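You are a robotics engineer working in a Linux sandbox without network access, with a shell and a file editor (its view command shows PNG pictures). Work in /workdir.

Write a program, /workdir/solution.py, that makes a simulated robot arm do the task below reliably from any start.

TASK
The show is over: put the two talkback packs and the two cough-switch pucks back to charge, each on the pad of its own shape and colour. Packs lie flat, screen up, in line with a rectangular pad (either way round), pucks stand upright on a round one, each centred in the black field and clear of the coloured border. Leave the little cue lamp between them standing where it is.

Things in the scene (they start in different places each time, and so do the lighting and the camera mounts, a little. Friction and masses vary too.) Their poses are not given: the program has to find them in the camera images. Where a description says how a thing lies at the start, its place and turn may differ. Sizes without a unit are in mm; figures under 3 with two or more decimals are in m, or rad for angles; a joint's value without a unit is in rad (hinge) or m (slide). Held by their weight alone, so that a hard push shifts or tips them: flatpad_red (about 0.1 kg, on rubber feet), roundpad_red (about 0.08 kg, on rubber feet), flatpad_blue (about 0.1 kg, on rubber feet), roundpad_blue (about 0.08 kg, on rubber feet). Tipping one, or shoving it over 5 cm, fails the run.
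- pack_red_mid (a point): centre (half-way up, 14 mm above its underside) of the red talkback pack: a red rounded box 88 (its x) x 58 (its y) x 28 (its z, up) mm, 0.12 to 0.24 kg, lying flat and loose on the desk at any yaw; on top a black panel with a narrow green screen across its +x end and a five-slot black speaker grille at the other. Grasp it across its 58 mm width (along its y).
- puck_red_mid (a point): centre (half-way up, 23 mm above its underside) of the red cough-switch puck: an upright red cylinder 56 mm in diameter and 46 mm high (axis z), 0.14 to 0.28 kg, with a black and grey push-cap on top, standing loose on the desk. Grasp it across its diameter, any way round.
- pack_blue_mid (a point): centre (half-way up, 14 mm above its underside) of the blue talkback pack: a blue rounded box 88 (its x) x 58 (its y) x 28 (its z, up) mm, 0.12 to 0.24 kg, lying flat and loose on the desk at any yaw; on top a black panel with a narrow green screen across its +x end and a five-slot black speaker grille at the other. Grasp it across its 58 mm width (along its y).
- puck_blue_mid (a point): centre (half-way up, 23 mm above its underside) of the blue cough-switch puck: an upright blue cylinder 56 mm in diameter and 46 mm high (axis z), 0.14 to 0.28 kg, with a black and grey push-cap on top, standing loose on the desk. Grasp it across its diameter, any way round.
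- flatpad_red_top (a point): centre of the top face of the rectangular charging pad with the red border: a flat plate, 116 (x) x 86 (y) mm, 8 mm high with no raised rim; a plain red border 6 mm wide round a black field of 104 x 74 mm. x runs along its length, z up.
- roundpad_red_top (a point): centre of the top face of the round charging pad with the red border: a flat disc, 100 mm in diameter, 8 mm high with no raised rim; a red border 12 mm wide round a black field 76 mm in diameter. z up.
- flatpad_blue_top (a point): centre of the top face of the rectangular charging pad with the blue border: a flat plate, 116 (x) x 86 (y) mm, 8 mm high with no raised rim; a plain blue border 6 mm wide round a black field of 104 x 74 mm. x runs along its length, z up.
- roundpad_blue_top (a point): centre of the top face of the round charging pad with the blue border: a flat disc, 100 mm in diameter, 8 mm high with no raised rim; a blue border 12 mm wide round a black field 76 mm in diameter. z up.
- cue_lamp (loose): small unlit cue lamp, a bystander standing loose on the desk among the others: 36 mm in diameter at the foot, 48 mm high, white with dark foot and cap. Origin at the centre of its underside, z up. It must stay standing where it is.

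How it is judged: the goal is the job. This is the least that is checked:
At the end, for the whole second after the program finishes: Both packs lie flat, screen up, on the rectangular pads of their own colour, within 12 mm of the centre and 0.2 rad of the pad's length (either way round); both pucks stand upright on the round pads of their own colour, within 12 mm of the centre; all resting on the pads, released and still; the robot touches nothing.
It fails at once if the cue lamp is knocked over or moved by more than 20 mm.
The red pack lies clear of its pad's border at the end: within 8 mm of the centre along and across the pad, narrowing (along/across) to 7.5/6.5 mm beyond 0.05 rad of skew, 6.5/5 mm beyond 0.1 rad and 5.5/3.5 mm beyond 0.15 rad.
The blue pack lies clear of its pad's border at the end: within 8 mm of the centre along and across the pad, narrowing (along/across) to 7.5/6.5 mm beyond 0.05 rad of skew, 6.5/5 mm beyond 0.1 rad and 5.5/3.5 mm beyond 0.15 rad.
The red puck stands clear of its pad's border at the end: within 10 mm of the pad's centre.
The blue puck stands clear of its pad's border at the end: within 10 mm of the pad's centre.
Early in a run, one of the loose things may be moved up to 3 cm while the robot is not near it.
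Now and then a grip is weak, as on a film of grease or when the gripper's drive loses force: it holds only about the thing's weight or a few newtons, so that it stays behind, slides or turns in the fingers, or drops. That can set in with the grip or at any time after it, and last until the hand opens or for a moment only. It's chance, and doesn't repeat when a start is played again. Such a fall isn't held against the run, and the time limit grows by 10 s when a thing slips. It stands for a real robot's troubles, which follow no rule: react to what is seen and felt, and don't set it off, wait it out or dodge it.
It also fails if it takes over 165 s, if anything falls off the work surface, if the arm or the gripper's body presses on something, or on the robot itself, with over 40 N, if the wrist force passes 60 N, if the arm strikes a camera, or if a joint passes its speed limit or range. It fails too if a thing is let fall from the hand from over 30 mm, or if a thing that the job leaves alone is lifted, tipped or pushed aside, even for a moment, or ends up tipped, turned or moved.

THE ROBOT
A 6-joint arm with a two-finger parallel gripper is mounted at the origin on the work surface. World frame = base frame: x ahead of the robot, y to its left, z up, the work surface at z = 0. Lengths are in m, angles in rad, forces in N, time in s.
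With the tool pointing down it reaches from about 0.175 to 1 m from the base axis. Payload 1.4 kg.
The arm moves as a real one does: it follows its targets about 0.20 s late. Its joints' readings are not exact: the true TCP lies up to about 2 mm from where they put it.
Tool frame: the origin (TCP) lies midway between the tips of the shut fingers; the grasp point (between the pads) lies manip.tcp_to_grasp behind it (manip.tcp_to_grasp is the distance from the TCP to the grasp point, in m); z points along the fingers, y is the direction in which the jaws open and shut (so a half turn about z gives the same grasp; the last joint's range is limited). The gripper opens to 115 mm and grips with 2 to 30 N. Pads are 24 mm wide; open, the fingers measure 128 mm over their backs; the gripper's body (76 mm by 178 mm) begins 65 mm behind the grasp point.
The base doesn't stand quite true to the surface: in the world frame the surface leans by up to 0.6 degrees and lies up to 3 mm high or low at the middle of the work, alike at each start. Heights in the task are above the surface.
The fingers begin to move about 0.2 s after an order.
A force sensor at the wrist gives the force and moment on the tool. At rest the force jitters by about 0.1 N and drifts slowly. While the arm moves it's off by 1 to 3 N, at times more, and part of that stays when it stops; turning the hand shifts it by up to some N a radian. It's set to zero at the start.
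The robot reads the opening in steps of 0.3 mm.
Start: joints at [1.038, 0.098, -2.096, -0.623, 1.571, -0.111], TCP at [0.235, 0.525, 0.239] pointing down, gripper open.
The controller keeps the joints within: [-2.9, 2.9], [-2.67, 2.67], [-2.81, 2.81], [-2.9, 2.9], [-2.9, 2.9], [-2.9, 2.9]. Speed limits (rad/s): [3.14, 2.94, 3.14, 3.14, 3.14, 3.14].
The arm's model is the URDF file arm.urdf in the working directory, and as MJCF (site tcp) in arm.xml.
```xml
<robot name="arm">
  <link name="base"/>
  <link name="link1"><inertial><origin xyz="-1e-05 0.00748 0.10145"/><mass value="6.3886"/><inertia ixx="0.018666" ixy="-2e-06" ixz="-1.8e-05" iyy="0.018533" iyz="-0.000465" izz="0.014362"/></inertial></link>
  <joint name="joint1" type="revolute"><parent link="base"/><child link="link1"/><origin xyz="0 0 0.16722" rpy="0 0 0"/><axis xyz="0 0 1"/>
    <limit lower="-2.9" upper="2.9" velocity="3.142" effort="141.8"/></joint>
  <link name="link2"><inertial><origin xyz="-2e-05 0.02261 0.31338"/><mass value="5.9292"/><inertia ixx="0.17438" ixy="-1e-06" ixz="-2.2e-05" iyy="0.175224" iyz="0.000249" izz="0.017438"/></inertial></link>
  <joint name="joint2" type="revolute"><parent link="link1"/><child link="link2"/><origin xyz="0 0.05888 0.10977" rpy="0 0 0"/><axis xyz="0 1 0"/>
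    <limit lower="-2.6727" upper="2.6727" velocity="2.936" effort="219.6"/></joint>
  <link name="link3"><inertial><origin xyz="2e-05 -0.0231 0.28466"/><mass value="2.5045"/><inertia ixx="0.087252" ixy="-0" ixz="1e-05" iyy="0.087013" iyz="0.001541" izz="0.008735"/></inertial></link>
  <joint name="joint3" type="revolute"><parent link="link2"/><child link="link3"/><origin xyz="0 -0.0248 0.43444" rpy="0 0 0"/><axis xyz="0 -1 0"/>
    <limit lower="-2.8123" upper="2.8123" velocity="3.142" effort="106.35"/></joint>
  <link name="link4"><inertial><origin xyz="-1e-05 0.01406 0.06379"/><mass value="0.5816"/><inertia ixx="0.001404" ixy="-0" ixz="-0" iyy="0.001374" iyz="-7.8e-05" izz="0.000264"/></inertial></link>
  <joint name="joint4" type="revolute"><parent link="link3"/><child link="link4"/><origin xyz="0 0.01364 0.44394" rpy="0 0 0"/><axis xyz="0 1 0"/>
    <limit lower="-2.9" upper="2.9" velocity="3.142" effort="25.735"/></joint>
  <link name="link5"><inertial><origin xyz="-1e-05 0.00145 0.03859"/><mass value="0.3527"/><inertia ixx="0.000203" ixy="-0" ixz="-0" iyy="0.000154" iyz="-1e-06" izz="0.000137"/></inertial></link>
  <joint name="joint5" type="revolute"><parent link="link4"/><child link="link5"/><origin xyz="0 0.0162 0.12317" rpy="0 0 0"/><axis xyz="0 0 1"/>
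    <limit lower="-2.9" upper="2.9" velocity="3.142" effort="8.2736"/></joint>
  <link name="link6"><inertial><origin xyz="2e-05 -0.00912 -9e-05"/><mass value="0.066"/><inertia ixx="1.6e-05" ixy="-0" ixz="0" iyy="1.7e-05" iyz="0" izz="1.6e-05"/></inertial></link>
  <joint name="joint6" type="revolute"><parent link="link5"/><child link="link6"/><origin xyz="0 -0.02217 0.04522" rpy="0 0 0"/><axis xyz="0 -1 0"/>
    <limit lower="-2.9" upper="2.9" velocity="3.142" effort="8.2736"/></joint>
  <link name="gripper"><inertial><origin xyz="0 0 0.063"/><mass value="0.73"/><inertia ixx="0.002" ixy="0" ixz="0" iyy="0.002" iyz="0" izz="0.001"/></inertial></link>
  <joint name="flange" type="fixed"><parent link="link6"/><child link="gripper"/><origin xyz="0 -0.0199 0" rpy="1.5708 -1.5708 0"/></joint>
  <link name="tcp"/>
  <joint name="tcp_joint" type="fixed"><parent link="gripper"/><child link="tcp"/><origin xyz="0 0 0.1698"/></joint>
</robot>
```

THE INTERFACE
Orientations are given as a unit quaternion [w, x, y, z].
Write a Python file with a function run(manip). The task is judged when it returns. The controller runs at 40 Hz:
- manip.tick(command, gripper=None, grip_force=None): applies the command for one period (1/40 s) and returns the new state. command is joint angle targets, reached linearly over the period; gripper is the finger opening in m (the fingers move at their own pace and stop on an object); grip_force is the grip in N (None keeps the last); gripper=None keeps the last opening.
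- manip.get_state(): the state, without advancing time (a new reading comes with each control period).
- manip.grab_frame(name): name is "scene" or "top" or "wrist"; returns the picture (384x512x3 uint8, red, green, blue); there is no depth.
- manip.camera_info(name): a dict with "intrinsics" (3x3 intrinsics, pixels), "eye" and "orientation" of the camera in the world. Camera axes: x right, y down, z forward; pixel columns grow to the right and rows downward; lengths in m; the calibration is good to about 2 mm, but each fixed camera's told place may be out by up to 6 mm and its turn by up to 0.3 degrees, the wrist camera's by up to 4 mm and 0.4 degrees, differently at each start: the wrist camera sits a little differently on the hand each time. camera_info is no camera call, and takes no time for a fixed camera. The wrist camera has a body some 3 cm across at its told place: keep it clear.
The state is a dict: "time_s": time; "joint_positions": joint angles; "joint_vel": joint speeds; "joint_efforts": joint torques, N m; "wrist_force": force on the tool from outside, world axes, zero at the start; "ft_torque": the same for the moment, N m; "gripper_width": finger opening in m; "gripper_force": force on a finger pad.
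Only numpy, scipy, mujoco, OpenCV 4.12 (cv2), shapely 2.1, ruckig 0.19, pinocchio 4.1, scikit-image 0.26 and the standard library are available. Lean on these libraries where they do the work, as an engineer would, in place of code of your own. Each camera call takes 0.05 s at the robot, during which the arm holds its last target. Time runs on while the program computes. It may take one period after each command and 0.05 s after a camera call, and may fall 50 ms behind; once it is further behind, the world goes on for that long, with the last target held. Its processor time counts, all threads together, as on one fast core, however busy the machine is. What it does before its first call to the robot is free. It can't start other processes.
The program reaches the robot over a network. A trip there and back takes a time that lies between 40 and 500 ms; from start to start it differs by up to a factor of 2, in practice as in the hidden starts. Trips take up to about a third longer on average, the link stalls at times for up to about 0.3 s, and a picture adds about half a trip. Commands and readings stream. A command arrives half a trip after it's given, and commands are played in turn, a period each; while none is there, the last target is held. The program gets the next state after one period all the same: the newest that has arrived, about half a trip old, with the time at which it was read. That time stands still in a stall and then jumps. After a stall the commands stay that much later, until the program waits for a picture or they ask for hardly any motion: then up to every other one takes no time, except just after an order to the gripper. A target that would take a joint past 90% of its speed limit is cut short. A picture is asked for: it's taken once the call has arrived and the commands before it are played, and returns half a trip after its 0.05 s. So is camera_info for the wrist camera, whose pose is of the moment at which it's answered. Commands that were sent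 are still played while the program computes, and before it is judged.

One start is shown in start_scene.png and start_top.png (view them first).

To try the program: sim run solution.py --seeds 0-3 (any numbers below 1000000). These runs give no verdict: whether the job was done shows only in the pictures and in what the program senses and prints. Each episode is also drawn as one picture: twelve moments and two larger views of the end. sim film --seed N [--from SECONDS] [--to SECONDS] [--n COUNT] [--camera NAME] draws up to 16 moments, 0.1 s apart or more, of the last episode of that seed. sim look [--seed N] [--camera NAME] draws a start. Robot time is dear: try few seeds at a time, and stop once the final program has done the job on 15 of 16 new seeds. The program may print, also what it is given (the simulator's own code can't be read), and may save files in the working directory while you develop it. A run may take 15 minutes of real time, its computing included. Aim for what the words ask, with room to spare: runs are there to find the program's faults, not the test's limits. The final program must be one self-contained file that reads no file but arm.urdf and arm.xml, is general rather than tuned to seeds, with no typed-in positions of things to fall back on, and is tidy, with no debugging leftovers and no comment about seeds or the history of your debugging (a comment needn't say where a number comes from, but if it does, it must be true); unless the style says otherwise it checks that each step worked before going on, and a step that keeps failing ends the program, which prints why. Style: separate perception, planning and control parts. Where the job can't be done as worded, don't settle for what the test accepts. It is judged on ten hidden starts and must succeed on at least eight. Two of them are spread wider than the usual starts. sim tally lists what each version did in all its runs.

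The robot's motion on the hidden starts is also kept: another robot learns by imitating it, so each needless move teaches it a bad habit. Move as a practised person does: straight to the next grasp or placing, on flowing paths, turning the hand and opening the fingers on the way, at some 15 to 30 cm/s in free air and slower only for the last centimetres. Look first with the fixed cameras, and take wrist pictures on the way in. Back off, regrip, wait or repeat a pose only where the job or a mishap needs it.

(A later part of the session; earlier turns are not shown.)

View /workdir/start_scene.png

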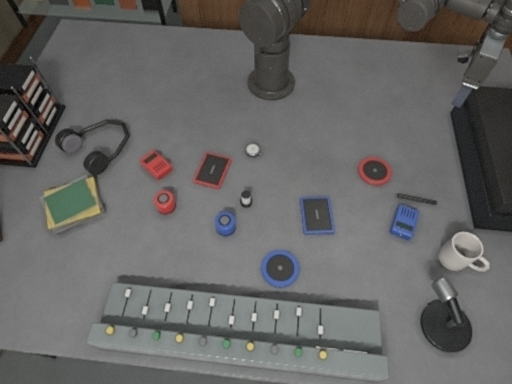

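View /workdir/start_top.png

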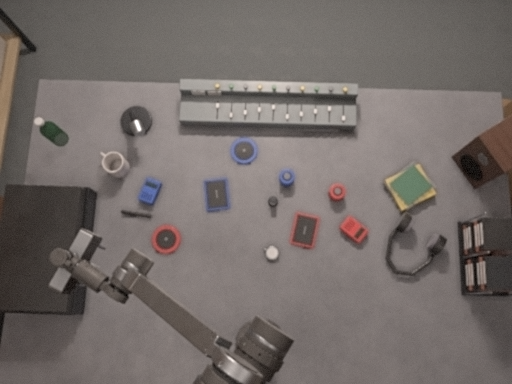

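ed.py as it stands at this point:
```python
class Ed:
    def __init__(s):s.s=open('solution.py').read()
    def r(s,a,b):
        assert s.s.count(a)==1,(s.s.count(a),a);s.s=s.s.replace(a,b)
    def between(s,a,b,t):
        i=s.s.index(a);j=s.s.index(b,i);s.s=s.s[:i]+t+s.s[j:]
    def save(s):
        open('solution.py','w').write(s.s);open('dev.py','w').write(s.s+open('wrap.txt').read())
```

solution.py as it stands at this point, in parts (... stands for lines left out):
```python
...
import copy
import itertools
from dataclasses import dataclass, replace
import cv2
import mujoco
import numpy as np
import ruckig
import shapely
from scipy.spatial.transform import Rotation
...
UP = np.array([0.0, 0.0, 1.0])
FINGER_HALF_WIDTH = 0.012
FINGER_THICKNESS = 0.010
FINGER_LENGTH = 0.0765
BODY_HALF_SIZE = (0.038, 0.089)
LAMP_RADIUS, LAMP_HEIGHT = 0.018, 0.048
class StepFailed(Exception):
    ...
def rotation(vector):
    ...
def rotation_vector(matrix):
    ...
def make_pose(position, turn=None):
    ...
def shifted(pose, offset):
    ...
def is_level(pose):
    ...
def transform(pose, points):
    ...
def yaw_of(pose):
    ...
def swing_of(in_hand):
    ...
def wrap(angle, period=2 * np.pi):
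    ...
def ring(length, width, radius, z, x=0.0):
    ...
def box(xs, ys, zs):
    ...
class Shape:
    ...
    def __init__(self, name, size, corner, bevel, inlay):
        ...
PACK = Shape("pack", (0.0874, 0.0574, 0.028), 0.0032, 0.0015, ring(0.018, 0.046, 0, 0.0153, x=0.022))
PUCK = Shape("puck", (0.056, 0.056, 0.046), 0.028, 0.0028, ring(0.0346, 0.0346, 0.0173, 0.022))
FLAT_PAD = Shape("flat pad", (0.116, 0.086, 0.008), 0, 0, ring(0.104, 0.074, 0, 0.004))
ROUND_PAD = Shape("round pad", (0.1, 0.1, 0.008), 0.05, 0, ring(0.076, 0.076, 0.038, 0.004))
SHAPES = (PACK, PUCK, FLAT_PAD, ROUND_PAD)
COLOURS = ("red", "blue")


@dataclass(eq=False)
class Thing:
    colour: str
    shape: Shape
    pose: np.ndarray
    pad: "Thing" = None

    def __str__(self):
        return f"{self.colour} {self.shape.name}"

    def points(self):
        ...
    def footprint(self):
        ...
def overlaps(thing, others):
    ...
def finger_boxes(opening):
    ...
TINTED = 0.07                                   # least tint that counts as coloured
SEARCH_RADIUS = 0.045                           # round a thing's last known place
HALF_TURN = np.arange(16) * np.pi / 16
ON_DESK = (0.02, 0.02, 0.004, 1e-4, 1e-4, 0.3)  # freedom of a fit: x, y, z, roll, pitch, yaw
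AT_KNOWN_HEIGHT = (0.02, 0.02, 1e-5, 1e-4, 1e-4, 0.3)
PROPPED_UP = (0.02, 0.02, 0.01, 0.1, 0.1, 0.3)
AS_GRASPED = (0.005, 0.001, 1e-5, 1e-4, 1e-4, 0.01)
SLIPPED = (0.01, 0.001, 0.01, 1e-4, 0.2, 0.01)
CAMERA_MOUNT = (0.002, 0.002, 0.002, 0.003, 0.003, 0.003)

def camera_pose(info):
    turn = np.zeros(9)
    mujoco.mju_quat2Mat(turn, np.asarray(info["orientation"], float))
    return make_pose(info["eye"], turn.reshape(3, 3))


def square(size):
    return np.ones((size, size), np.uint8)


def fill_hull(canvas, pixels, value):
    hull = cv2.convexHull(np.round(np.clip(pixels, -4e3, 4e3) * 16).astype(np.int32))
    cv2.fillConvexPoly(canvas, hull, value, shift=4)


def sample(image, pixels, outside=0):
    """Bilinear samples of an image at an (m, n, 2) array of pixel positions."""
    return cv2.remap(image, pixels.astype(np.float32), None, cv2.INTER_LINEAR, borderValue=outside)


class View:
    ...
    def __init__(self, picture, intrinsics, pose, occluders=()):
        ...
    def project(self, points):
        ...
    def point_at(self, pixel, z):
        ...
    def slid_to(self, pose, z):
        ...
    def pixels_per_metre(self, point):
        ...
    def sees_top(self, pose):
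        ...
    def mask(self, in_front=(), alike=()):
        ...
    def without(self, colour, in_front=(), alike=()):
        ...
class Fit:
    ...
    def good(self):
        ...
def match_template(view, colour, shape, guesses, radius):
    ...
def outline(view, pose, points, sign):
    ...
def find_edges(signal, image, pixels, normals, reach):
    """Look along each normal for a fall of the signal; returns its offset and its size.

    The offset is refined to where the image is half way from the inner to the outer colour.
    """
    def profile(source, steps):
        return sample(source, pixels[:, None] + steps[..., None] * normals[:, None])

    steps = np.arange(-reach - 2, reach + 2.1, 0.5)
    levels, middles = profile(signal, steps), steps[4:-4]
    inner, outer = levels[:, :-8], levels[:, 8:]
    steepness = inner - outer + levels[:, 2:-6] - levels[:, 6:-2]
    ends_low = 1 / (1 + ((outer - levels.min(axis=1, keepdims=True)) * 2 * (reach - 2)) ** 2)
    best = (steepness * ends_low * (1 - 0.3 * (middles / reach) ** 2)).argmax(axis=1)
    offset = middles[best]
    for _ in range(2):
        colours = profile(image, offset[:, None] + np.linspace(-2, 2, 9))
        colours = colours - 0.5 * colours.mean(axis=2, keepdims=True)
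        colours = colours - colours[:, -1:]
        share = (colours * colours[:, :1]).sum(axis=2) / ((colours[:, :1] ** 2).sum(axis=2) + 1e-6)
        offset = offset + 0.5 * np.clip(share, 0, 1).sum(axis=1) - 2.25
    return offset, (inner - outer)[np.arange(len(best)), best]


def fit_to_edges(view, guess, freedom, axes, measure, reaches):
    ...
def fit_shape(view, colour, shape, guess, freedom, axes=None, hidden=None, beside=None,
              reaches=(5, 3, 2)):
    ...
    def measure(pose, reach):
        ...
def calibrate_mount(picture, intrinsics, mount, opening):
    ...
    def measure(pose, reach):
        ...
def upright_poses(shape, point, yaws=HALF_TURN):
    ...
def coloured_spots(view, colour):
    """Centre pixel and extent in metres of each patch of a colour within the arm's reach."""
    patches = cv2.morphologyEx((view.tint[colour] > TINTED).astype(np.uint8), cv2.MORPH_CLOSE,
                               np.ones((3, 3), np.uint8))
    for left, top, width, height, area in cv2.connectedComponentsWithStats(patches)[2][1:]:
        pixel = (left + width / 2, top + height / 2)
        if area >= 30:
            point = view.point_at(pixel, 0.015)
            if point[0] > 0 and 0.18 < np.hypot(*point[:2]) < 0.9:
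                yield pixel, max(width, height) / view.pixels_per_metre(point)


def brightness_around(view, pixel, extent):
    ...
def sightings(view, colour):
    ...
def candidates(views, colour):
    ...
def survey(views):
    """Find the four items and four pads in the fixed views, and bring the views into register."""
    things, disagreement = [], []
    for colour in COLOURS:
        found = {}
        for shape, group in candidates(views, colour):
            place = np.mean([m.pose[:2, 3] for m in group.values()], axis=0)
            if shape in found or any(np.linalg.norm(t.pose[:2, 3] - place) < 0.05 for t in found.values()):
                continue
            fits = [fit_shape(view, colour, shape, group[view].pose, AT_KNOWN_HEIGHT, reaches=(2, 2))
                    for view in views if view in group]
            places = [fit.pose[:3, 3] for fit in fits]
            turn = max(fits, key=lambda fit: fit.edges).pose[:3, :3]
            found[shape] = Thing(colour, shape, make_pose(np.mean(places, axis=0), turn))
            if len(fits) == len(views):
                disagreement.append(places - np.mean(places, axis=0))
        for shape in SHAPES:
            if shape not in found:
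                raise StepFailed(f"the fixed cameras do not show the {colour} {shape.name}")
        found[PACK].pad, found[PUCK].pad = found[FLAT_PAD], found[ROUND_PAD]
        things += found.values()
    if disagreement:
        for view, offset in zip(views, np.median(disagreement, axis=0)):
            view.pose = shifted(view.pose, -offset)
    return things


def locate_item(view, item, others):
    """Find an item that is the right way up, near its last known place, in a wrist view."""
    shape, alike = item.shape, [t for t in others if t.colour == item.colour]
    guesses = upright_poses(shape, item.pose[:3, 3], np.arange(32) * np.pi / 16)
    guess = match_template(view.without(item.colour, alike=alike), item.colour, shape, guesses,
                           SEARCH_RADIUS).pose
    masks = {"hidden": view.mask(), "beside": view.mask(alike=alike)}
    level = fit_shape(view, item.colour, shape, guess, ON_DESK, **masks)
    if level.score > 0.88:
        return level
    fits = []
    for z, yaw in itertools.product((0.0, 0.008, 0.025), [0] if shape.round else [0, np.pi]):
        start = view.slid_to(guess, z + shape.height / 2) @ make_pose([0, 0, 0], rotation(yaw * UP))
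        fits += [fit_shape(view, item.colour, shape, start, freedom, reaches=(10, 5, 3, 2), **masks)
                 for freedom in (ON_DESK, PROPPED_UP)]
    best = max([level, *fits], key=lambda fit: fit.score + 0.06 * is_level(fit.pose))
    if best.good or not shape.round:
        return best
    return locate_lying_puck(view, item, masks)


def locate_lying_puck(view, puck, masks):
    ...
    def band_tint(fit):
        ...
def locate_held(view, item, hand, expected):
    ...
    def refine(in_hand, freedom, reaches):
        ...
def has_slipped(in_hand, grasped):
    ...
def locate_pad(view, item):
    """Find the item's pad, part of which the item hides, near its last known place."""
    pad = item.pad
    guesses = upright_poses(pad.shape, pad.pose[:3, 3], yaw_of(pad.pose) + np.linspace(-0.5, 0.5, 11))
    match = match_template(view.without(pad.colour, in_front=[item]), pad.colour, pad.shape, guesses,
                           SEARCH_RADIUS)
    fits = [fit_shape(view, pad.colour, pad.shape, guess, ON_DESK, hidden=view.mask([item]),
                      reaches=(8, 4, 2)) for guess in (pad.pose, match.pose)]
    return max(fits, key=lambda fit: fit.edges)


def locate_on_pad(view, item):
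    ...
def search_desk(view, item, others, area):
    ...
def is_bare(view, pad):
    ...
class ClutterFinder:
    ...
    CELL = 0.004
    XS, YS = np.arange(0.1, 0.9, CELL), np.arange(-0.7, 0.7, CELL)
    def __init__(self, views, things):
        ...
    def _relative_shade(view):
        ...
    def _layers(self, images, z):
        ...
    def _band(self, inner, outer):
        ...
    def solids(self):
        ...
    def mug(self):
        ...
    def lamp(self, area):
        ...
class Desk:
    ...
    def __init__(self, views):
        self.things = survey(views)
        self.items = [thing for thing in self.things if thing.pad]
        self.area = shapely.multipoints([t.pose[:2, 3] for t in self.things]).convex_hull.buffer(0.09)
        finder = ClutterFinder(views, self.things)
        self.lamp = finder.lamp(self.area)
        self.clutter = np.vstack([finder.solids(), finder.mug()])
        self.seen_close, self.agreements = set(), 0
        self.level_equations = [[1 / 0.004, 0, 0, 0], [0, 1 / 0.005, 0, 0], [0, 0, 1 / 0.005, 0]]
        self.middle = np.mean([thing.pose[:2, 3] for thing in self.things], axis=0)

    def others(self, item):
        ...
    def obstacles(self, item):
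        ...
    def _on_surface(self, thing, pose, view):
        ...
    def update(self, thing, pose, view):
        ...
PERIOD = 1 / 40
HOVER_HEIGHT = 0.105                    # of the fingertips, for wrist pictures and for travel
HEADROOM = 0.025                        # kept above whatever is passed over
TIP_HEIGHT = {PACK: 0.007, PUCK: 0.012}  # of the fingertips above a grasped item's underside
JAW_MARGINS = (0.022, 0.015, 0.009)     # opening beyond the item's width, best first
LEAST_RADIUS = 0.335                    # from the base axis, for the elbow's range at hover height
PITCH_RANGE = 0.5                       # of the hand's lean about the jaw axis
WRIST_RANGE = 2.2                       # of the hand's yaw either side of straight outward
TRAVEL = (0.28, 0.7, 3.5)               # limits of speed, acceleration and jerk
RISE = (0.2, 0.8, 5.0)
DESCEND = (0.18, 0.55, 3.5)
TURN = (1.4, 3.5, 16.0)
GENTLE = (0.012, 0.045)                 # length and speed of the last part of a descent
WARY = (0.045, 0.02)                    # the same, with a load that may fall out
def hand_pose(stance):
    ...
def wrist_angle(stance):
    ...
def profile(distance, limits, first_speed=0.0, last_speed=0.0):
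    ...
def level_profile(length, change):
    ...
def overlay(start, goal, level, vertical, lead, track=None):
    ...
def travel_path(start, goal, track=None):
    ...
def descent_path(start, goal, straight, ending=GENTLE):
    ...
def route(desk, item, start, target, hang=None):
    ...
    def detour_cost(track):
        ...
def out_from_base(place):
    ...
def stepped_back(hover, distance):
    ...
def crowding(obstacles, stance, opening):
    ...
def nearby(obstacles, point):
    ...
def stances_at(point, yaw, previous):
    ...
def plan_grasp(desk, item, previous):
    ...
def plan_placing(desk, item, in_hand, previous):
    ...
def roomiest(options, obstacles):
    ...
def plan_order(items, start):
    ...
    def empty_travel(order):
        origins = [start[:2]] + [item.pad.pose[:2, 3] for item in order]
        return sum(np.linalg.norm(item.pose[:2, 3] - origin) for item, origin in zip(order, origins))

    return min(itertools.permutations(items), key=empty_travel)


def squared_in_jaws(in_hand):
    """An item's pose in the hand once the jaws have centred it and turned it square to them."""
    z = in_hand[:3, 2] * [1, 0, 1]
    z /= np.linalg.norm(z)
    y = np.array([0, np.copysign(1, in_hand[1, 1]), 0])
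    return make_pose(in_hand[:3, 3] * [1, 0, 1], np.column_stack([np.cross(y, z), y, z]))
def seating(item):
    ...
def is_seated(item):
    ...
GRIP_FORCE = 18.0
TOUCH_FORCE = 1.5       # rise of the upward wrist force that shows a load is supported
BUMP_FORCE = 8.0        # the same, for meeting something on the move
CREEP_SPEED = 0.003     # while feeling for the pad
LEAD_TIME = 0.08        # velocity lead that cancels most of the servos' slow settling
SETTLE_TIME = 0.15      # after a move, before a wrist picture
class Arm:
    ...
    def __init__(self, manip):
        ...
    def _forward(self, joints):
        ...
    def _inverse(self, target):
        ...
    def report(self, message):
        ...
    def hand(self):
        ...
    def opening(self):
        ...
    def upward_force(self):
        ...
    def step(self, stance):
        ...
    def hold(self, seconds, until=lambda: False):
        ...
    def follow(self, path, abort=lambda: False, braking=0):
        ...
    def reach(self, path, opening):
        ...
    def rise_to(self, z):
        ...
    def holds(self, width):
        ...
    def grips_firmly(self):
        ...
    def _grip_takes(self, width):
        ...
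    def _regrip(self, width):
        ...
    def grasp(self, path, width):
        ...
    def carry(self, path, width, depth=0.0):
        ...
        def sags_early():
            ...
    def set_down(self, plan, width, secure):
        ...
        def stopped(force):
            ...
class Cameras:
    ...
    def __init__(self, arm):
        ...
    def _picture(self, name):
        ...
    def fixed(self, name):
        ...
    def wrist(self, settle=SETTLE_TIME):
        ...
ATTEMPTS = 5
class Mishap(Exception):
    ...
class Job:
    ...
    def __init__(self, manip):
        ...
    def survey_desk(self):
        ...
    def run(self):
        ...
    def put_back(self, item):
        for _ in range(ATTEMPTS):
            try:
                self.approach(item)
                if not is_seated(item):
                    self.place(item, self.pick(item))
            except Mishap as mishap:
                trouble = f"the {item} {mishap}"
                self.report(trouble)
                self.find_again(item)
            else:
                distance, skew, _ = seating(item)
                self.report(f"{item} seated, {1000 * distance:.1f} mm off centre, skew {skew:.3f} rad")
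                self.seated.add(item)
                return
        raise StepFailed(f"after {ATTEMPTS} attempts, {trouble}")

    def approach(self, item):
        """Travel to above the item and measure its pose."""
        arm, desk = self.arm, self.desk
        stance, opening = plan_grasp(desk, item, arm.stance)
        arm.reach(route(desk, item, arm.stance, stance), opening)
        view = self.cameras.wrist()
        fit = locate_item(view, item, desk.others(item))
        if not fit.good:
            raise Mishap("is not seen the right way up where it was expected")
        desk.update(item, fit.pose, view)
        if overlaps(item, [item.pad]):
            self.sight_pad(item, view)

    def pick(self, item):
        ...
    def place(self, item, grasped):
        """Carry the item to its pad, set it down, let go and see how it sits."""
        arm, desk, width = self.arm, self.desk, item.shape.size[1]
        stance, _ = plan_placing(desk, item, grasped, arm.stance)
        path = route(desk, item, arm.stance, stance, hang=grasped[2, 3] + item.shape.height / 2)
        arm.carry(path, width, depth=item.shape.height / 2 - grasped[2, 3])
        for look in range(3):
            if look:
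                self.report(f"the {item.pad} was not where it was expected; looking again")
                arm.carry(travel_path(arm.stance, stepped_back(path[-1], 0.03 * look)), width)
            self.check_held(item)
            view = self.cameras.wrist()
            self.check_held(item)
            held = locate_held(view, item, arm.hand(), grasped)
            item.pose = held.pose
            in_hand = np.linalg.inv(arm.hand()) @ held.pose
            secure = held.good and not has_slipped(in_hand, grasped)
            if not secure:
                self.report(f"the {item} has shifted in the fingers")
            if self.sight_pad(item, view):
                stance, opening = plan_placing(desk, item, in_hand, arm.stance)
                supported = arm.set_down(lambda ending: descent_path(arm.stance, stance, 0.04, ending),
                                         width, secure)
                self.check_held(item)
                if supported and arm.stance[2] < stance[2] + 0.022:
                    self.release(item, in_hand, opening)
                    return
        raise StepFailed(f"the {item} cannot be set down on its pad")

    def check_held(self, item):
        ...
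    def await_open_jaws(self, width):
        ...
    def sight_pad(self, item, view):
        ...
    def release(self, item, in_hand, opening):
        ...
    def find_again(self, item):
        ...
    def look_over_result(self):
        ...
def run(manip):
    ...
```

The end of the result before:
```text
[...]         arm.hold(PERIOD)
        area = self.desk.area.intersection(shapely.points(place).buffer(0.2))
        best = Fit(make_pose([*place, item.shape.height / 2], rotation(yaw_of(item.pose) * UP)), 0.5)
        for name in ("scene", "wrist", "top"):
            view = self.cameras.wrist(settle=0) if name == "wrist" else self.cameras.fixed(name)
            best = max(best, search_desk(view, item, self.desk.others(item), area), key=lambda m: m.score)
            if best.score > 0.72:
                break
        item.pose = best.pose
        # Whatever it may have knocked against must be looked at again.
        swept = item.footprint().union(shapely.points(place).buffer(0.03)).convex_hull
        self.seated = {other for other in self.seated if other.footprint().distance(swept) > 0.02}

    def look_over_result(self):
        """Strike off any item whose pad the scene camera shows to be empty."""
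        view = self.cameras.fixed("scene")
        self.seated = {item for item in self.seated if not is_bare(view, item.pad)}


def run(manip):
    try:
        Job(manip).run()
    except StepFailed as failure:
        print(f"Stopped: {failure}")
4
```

```bash
cd /workdir; python - <<'E'
from ed import Ed
e=Ed()
e.r("def sample(image, pixels, outside=0):","def sample(image, pixels):");e.r(", borderValue=outside","")
e.r("    def profile(source, steps):","    def across(source, steps):");e.r("profile(signal, steps)","across(signal, steps)");e.r("colours = profile(image,","colours = across(image,")
e.r("    ends_low = ","    # In a wide search, prefer the fall that leaves the thing to one between two of its faces.\n    ends_low = ")
e.r("key=lambda fit: fit.edges)\n\n\ndef locate_on_pad","key=lambda fit: (fit.good, fit.edges))\n\n\ndef locate_on_pad")
e.r("""cv2.morphologyEx((view.tint[colour] > TINTED).astype(np.uint8), cv2.MORPH_CLOSE,
                               np.ones((3, 3), np.uint8))""","cv2.morphologyEx(np.uint8(view.tint[colour] > TINTED), cv2.MORPH_CLOSE, square(3))")
e.between("    turn = np.zeros(9)","def square",'''    return make_pose(info["eye"], Rotation.from_quat(info["orientation"], scalar_first=True).as_matrix())


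''')
e.r("Find an item that is the right way up, near its last known place, in a wrist view.","Find an item near its last known place in a wrist view: level, propped up, or a lying puck.")
e.r('''class Thing:
''','''class Thing:
    """An item, which knows its pad, or a pad."""

''')
e.r("""                self.approach(item)
                if not is_seated(item):
""","""                already_seated = self.approach(item)
                if not already_seated:
""")
e.r("and measure its pose.","and measure its pose; returns whether it sits on its pad.")
e.r("""        if overlaps(item, [item.pad]):
            self.sight_pad(item, view)
""","""        return overlaps(item, [item.pad]) and self.sight_pad(item, view) and is_seated(item)
""")
e.r("has shifted in the fingers\")","seems to have shifted in the fingers\")")
e.r("        self.level_equations = [","        # Weighted equations for the desk's height and two slopes, starting from \"about level\".\n        self.level_equations = [")
e.r("""            if shape in found or any(np.linalg.norm(t.pose[:2, 3] - place) < 0.05 for t in found.values()):
""","""            taken = any(np.linalg.norm(t.pose[:2, 3] - place) < 0.05 for t in found.values())
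            if taken or shape in found:
""")
e.save()
E
sim run solution.py --seeds 1000-1007 | tee f1.txt | grep -v -e printed -e drawn
```

```text
seed 1000: ran (43.98 s, 0.42 s of it while the program computed)
  peaks (forces smoothed over 0.04 s; joint_speed as a share of its limit): {'wrist_N': 9.13, 'joint_speed': 0.42}
     12.1 s  red pack seated, 2.7 mm off centre, skew 0.002 rad
     21.9 s  blue pack seated, 2.3 mm off centre, skew 0.006 rad
     31.9 s  blue puck seated, 2.4 mm off centre, skew 0.000 rad
     41.4 s  red puck seated, 1.4 mm off centre, skew 0.000 rad
     42.6 s  all four items are on their pads
seed 1001: ran (42.97 s, 0.39 s of it while the program computed)
  peaks (forces smoothed over 0.04 s; joint_speed as a share of its limit): {'wrist_N': 13.18, 'joint_speed': 0.42}
     11.4 s  red pack seated, 1.1 mm off centre, skew 0.002 rad
     20.8 s  blue puck seated, 1.5 mm off centre, skew 0.000 rad
     30.6 s  blue pack seated, 1.8 mm off centre, skew 0.000 rad
     40.4 s  red puck seated, 1.6 mm off centre, skew 0.000 rad
     41.6 s  all four items are on their pads
seed 1002: ran (46.16 s, 0.34 s of it while the program computed)
  peaks (forces smoothed over 0.04 s; joint_speed as a share of its limit): {'wrist_N': 17.54, 'joint_speed': 0.45}
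     11.2 s  red puck seated, 1.3 mm off centre, skew 0.000 rad
     22.3 s  blue pack seated, 1.0 mm off centre, skew 0.003 rad
     32.8 s  blue puck seated, 1.3 mm off centre, skew 0.000 rad
     43.3 s  red pack seated, 1.8 mm off centre, skew 0.011 rad
     44.7 s  all four items are on their pads
seed 1003: ran (46.04 s, 0.28 s of it while the program computed)
  peaks (forces smoothed over 0.04 s; joint_speed as a share of its limit): {'wrist_N': 11.2, 'joint_speed': 0.45}
     12.1 s  blue pack seated, 2.7 mm off centre, skew 0.012 rad
     23.1 s  blue puck seated, 2.4 mm off centre, skew 0.000 rad
     32.2 s  red puck seated, 1.5 mm off centre, skew 0.000 rad
     43.3 s  red pack seated, 2.1 mm off centre, skew 0.003 rad
     44.6 s  all four items are on their pads
seed 1004: ran (42.63 s, 0.42 s of it while the program computed)
  peaks (forces smoothed over 0.04 s; joint_speed as a share of its limit): {'wrist_N': 11.4, 'joint_speed': 0.44}
     11.2 s  red pack seated, 2.0 mm off centre, skew 0.018 rad
     20.5 s  blue puck seated, 1.7 mm off centre, skew 0.000 rad
     31.4 s  blue pack seated, 2.4 mm off centre, skew 0.002 rad
     40.1 s  red puck seated, 0.7 mm off centre, skew 0.000 rad
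     41.2 s  all four items are on their pads
seed 1005: ran (42.69 s, 0.38 s of it while the program computed)
  peaks (forces smoothed over 0.04 s; joint_speed as a share of its limit): {'wrist_N': 29.18, 'joint_speed': 0.59}
     12.2 s  red puck seated, 0.6 mm off centre, skew 0.000 rad
     22.0 s  blue pack seated, 2.2 mm off centre, skew 0.006 rad
     30.9 s  red pack seated, 1.2 mm off centre, skew 0.005 rad
     39.8 s  blue puck seated, 1.1 mm off centre, skew 0.000 rad
     41.3 s  all four items are on their pads
seed 1006: ran (51.02 s, 0.36 s of it while the program computed)
  peaks (forces smoothed over 0.04 s; joint_speed as a share of its limit): {'wrist_N': 11.11, 'joint_speed': 0.42}
     12.7 s  blue puck seated, 0.8 mm off centre, skew 0.000 rad
     18.4 s  the blue pack slipped from the fingers
     29.0 s  blue pack seated, 2.3 mm off centre, skew 0.010 rad
     39.1 s  red pack seated, 1.6 mm off centre, skew 0.002 rad
     48.2 s  red puck seated, 1.2 mm off centre, skew 0.000 rad
     49.6 s  all four items are on their pads
seed 1007: ran (44.83 s, 0.2 s of it while the program computed)
  peaks (forces smoothed over 0.04 s; joint_speed as a share of its limit): {'wrist_N': 11.6, 'joint_speed': 0.4}
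     11.9 s  red pack seated, 1.8 mm off centre, skew 0.002 rad
     21.1 s  red puck seated, 0.4 mm off centre, skew 0.000 rad
     31.8 s  blue pack seated, 2.7 mm off centre, skew 0.001 rad
     42.0 s  blue puck seated, 0.8 mm off centre, skew 0.000 rad
     43.4 s  all four items are on their pads
8 run
```

```bash
cd /workdir; sim run solution.py --seeds 1008-1015 | tee f2.txt | grep -v -e printed -e drawn; python - <<'E'
import re,cv2,numpy as np
fs=re.findall(r'picture: (\S+)',open('f1.txt').read()+open('f2.txt').read());A=[];B=[]
for f in fs:
    im=cv2.imread(f);a,b=[cv2.cvtColor(x,cv2.COLOR_BGR2GRAY) for x in(im[:225,:300],im[450:675,900:])]
    A.append(cv2.resize(np.dstack([b,b,a])[50:190],None,fx=1.6,fy=1.6,interpolation=cv2.INTER_CUBIC))
    B.append(cv2.putText(im[770:1020,660:1140].copy(),f[-8:-4],(5,240),0,.6,(0,255,255)))
g=lambda I:np.vstack([np.hstack(I[i:i+4]) for i in range(0,16,4)])
cv2.imwrite('m.png',np.vstack([g(B),g(A)]))
E
```

View /workdir/m.png

```text
seed 1008: ran (50.93 s, 0.36 s of it while the program computed)
  peaks (forces smoothed over 0.04 s; joint_speed as a share of its limit): {'wrist_N': 11.75, 'joint_speed': 0.45}
     13.6 s  red pack seated, 2.5 mm off centre, skew 0.004 rad
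     19.2 s  the grip is weak; gripping afresh
     26.7 s  blue puck seated, 0.9 mm off centre, skew 0.000 rad
     37.4 s  blue pack seated, 2.3 mm off centre, skew 0.008 rad
     48.0 s  red puck seated, 1.5 mm off centre, skew 0.000 rad
     49.5 s  all four items are on their pads
seed 1009: ran (43.0 s, 0.42 s of it while the program computed)
  peaks (forces smoothed over 0.04 s; joint_speed as a share of its limit): {'wrist_N': 16.11, 'joint_speed': 0.45}
     10.5 s  red puck seated, 0.2 mm off centre, skew 0.000 rad
     16.8 s  the blue pack seems to have shifted in the fingers
     21.2 s  blue pack seated, 1.4 mm off centre, skew 0.001 rad
     31.4 s  blue puck seated, 1.4 mm off centre, skew 0.000 rad
     40.4 s  red pack seated, 1.2 mm off centre, skew 0.012 rad
     41.6 s  all four items are on their pads
seed 1010: ran (43.79 s, 0.27 s of it while the program computed)
  peaks (forces smoothed over 0.04 s; joint_speed as a share of its limit): {'wrist_N': 13.13, 'joint_speed': 0.38}
     12.4 s  blue puck seated, 1.8 mm off centre, skew 0.000 rad
     21.3 s  blue pack seated, 2.3 mm off centre, skew 0.002 rad
     30.8 s  red puck seated, 0.0 mm off centre, skew 0.000 rad
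     41.1 s  red pack seated, 2.8 mm off centre, skew 0.002 rad
     42.4 s  all four items are on their pads
seed 1011: ran (45.43 s, 0.45 s of it while the program computed)
  peaks (forces smoothed over 0.04 s; joint_speed as a share of its limit): {'wrist_N': 28.5, 'joint_speed': 0.54}
     13.1 s  blue puck seated, 4.4 mm off centre, skew 0.000 rad
     23.9 s  blue pack seated, 2.2 mm off centre, skew 0.005 rad
     33.3 s  red puck seated, 0.6 mm off centre, skew 0.000 rad
     42.5 s  red pack seated, 2.0 mm off centre, skew 0.013 rad
     44.0 s  all four items are on their pads
seed 1012: ran (44.98 s, 0.3 s of it while the program computed)
  peaks (forces smoothed over 0.04 s; joint_speed as a share of its limit): {'wrist_N': 20.99, 'joint_speed': 0.48}
     11.8 s  blue puck seated, 1.0 mm off centre, skew 0.000 rad
     22.1 s  red puck seated, 0.6 mm off centre, skew 0.000 rad
     31.4 s  blue pack seated, 2.7 mm off centre, skew 0.001 rad
     42.2 s  red pack seated, 1.6 mm off centre, skew 0.007 rad
     43.6 s  all four items are on their pads
seed 1013: ran (42.63 s, 0.2 s of it while the program computed)
  peaks (forces smoothed over 0.04 s; joint_speed as a share of its limit): {'wrist_N': 17.84, 'joint_speed': 0.53}
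     11.2 s  red puck seated, 0.7 mm off centre, skew 0.000 rad
     20.6 s  blue puck seated, 1.2 mm off centre, skew 0.000 rad
     30.5 s  red pack seated, 2.0 mm off centre, skew 0.005 rad
     39.8 s  blue pack seated, 1.4 mm off centre, skew 0.004 rad
     41.2 s  all four items are on their pads
seed 1014: ran (46.9 s, 0.35 s of it while the program computed)
  peaks (forces smoothed over 0.04 s; joint_speed as a share of its limit): {'wrist_N': 12.24, 'joint_speed': 0.22}
     12.1 s  red pack seated, 2.5 mm off centre, skew 0.002 rad
     22.5 s  blue pack seated, 1.8 mm off centre, skew 0.003 rad
     32.1 s  red puck seated, 0.6 mm off centre, skew 0.000 rad
     37.2 s  the grip is weak; gripping afresh
     44.1 s  blue puck seated, 2.3 mm off centre, skew 0.000 rad
     45.5 s  all four items are on their pads
seed 1015: ran (49.33 s, 0.38 s of it while the program computed)
  peaks (forces smoothed over 0.04 s; joint_speed as a share of its limit): {'wrist_N': 12.71, 'joint_speed': 0.27}
     11.5 s  blue pack seated, 1.7 mm off centre, skew 0.009 rad
     17.1 s  the blue puck slipped from the fingers
     26.6 s  blue puck seated, 1.3 mm off centre, skew 0.000 rad
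     36.3 s  red puck seated, 2.3 mm off centre, skew 0.000 rad
     46.6 s  red pack seated, 2.3 mm off centre, skew 0.005 rad
     47.9 s  all four items are on their pads
8 run
```

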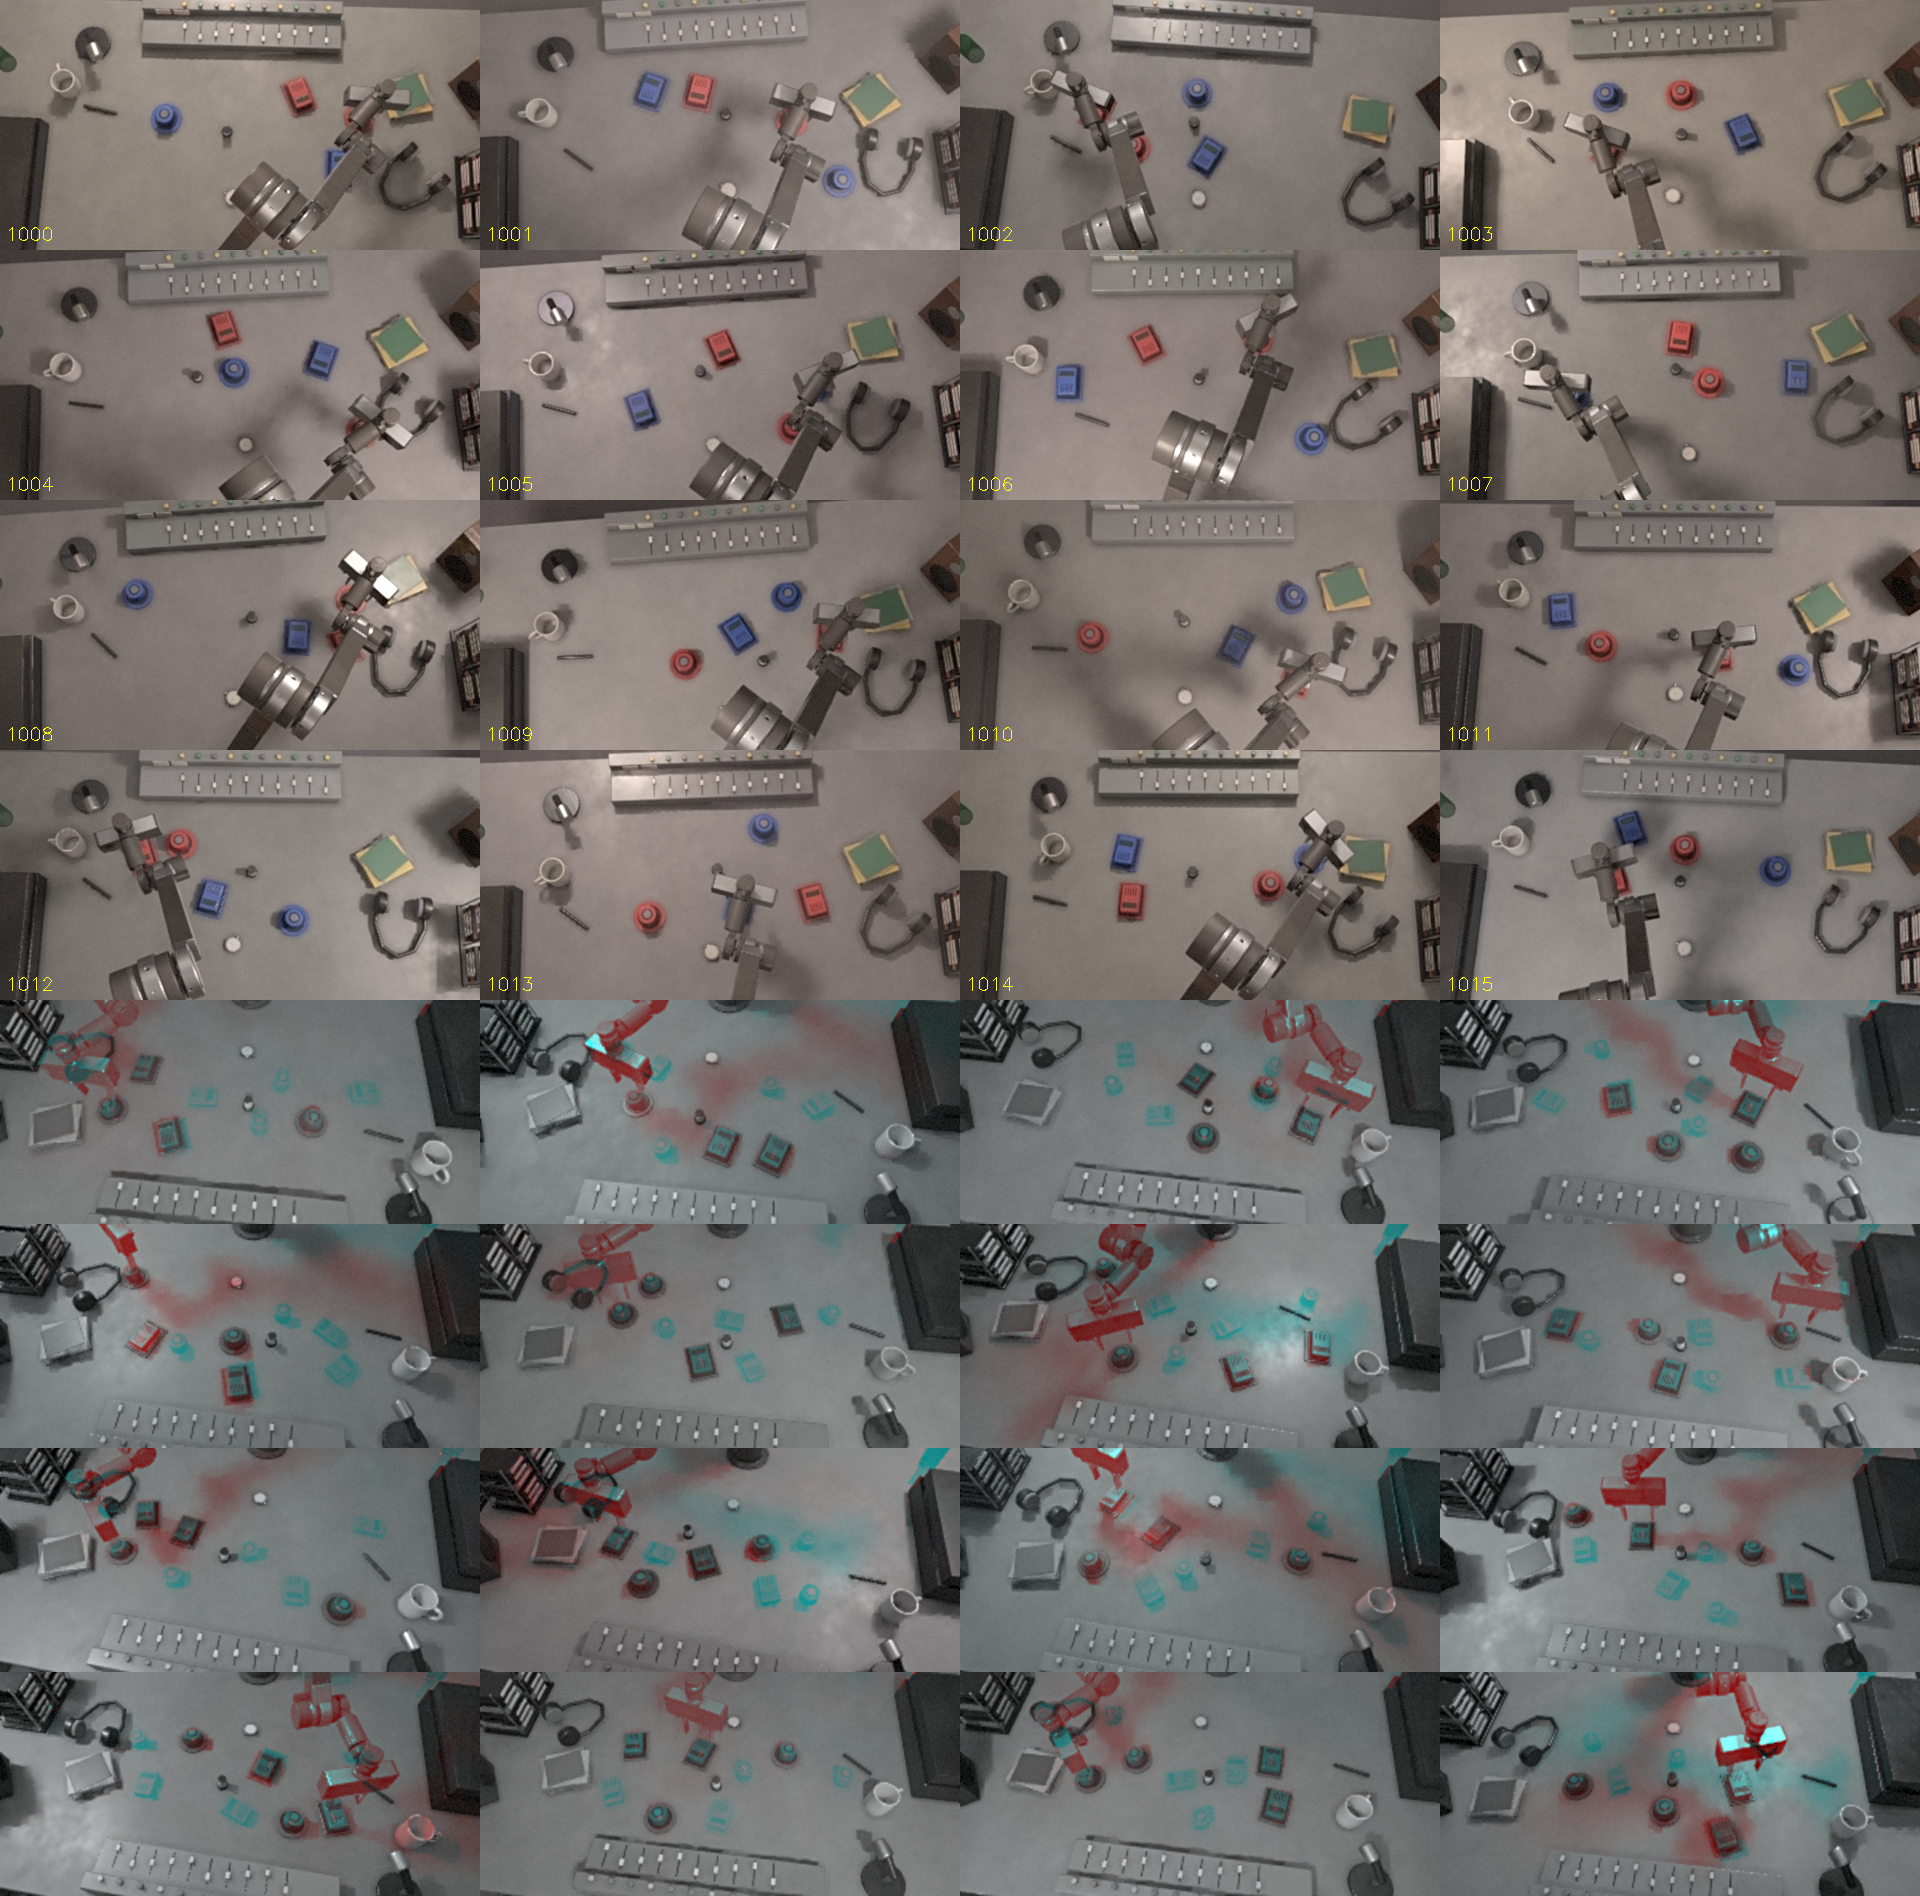

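```bash
cd /workdir; sim tally; mkdir -p scratch; mv t[0-9]*.py p1.py p2.py probe*.py dev.py drop_test.py tip_test.py sol_bak.py ed.py fuzz.py harvest.py replay.py dump.py *.txt a.png b.png m.png m2.png data scratch/; grep -niE 'seed|debug|print\(|open\(' solution.py; ls
```

```text
version 1, probe.py: 2 runs, on seeds 0-1; peak wrist force 0 N, highest fall 0 mm, largest shift of a thing to be left alone 0 mm
version 2, probe.py: 12 runs, on seeds 2-13; peak wrist force 0 N, highest fall 0 mm, largest shift of a thing to be left alone 0 mm
version 3, probe2.py: 1 runs, on seeds 1; peak wrist force 24 N, highest fall 0 mm, largest shift of a thing to be left alone 0 mm
version 4, dev.py: 2 runs, on seeds 0-1; peak wrist force 31 N, highest fall 0 mm, largest shift of a thing to be left alone 0 mm
version 5, dev.py: 4 runs, on seeds 2-5; peak wrist force 26 N, highest fall 0 mm, largest shift of a thing to be left alone 0 mm
version 6, dev.py: 8 runs, on seeds 6-13; peak wrist force 21 N, highest fall 0 mm, largest shift of a thing to be left alone 0 mm
version 7, drop_test.py: 3 runs, on seeds 20-22; peak wrist force 63 N, highest fall 81 mm, largest shift of a thing to be left alone 0 mm
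version 8, drop_test.py: 3 runs, on seeds 21,23-24; peak wrist force 11 N, highest fall 74 mm, largest shift of a thing to be left alone 0 mm
version 9, tip_test.py: 2 runs, on seeds 24-25; peak wrist force 18 N, highest fall 2 mm, largest shift of a thing to be left alone 0 mm
version 10, solution.py as it stands: 16 runs, on seeds 1000-1015; peak wrist force 29 N, highest fall 0 mm, largest shift of a thing to be left alone 0 mm
128:    def footprint(self):
133:    return any(thing.footprint().intersects(other.footprint()) for other in others)
647:            other.footprint().segmentize(0.008), other.points()[:, 2].max()), include_z=True)
841:        if reach.intersects(pad.footprint()):
961:        print(f"{self.state['time_s']:5.1f} s  {message}")
1270:        swept = item.footprint().union(shapely.points(place).buffer(0.03)).convex_hull
1271:        self.seated = {other for other in self.seated if other.footprint().distance(swept) > 0.02}
1283:        print(f"Stopped: {failure}")
arm.urdf
arm.xml
pics
scratch
solution.py
start_scene.png
start_top.png
```

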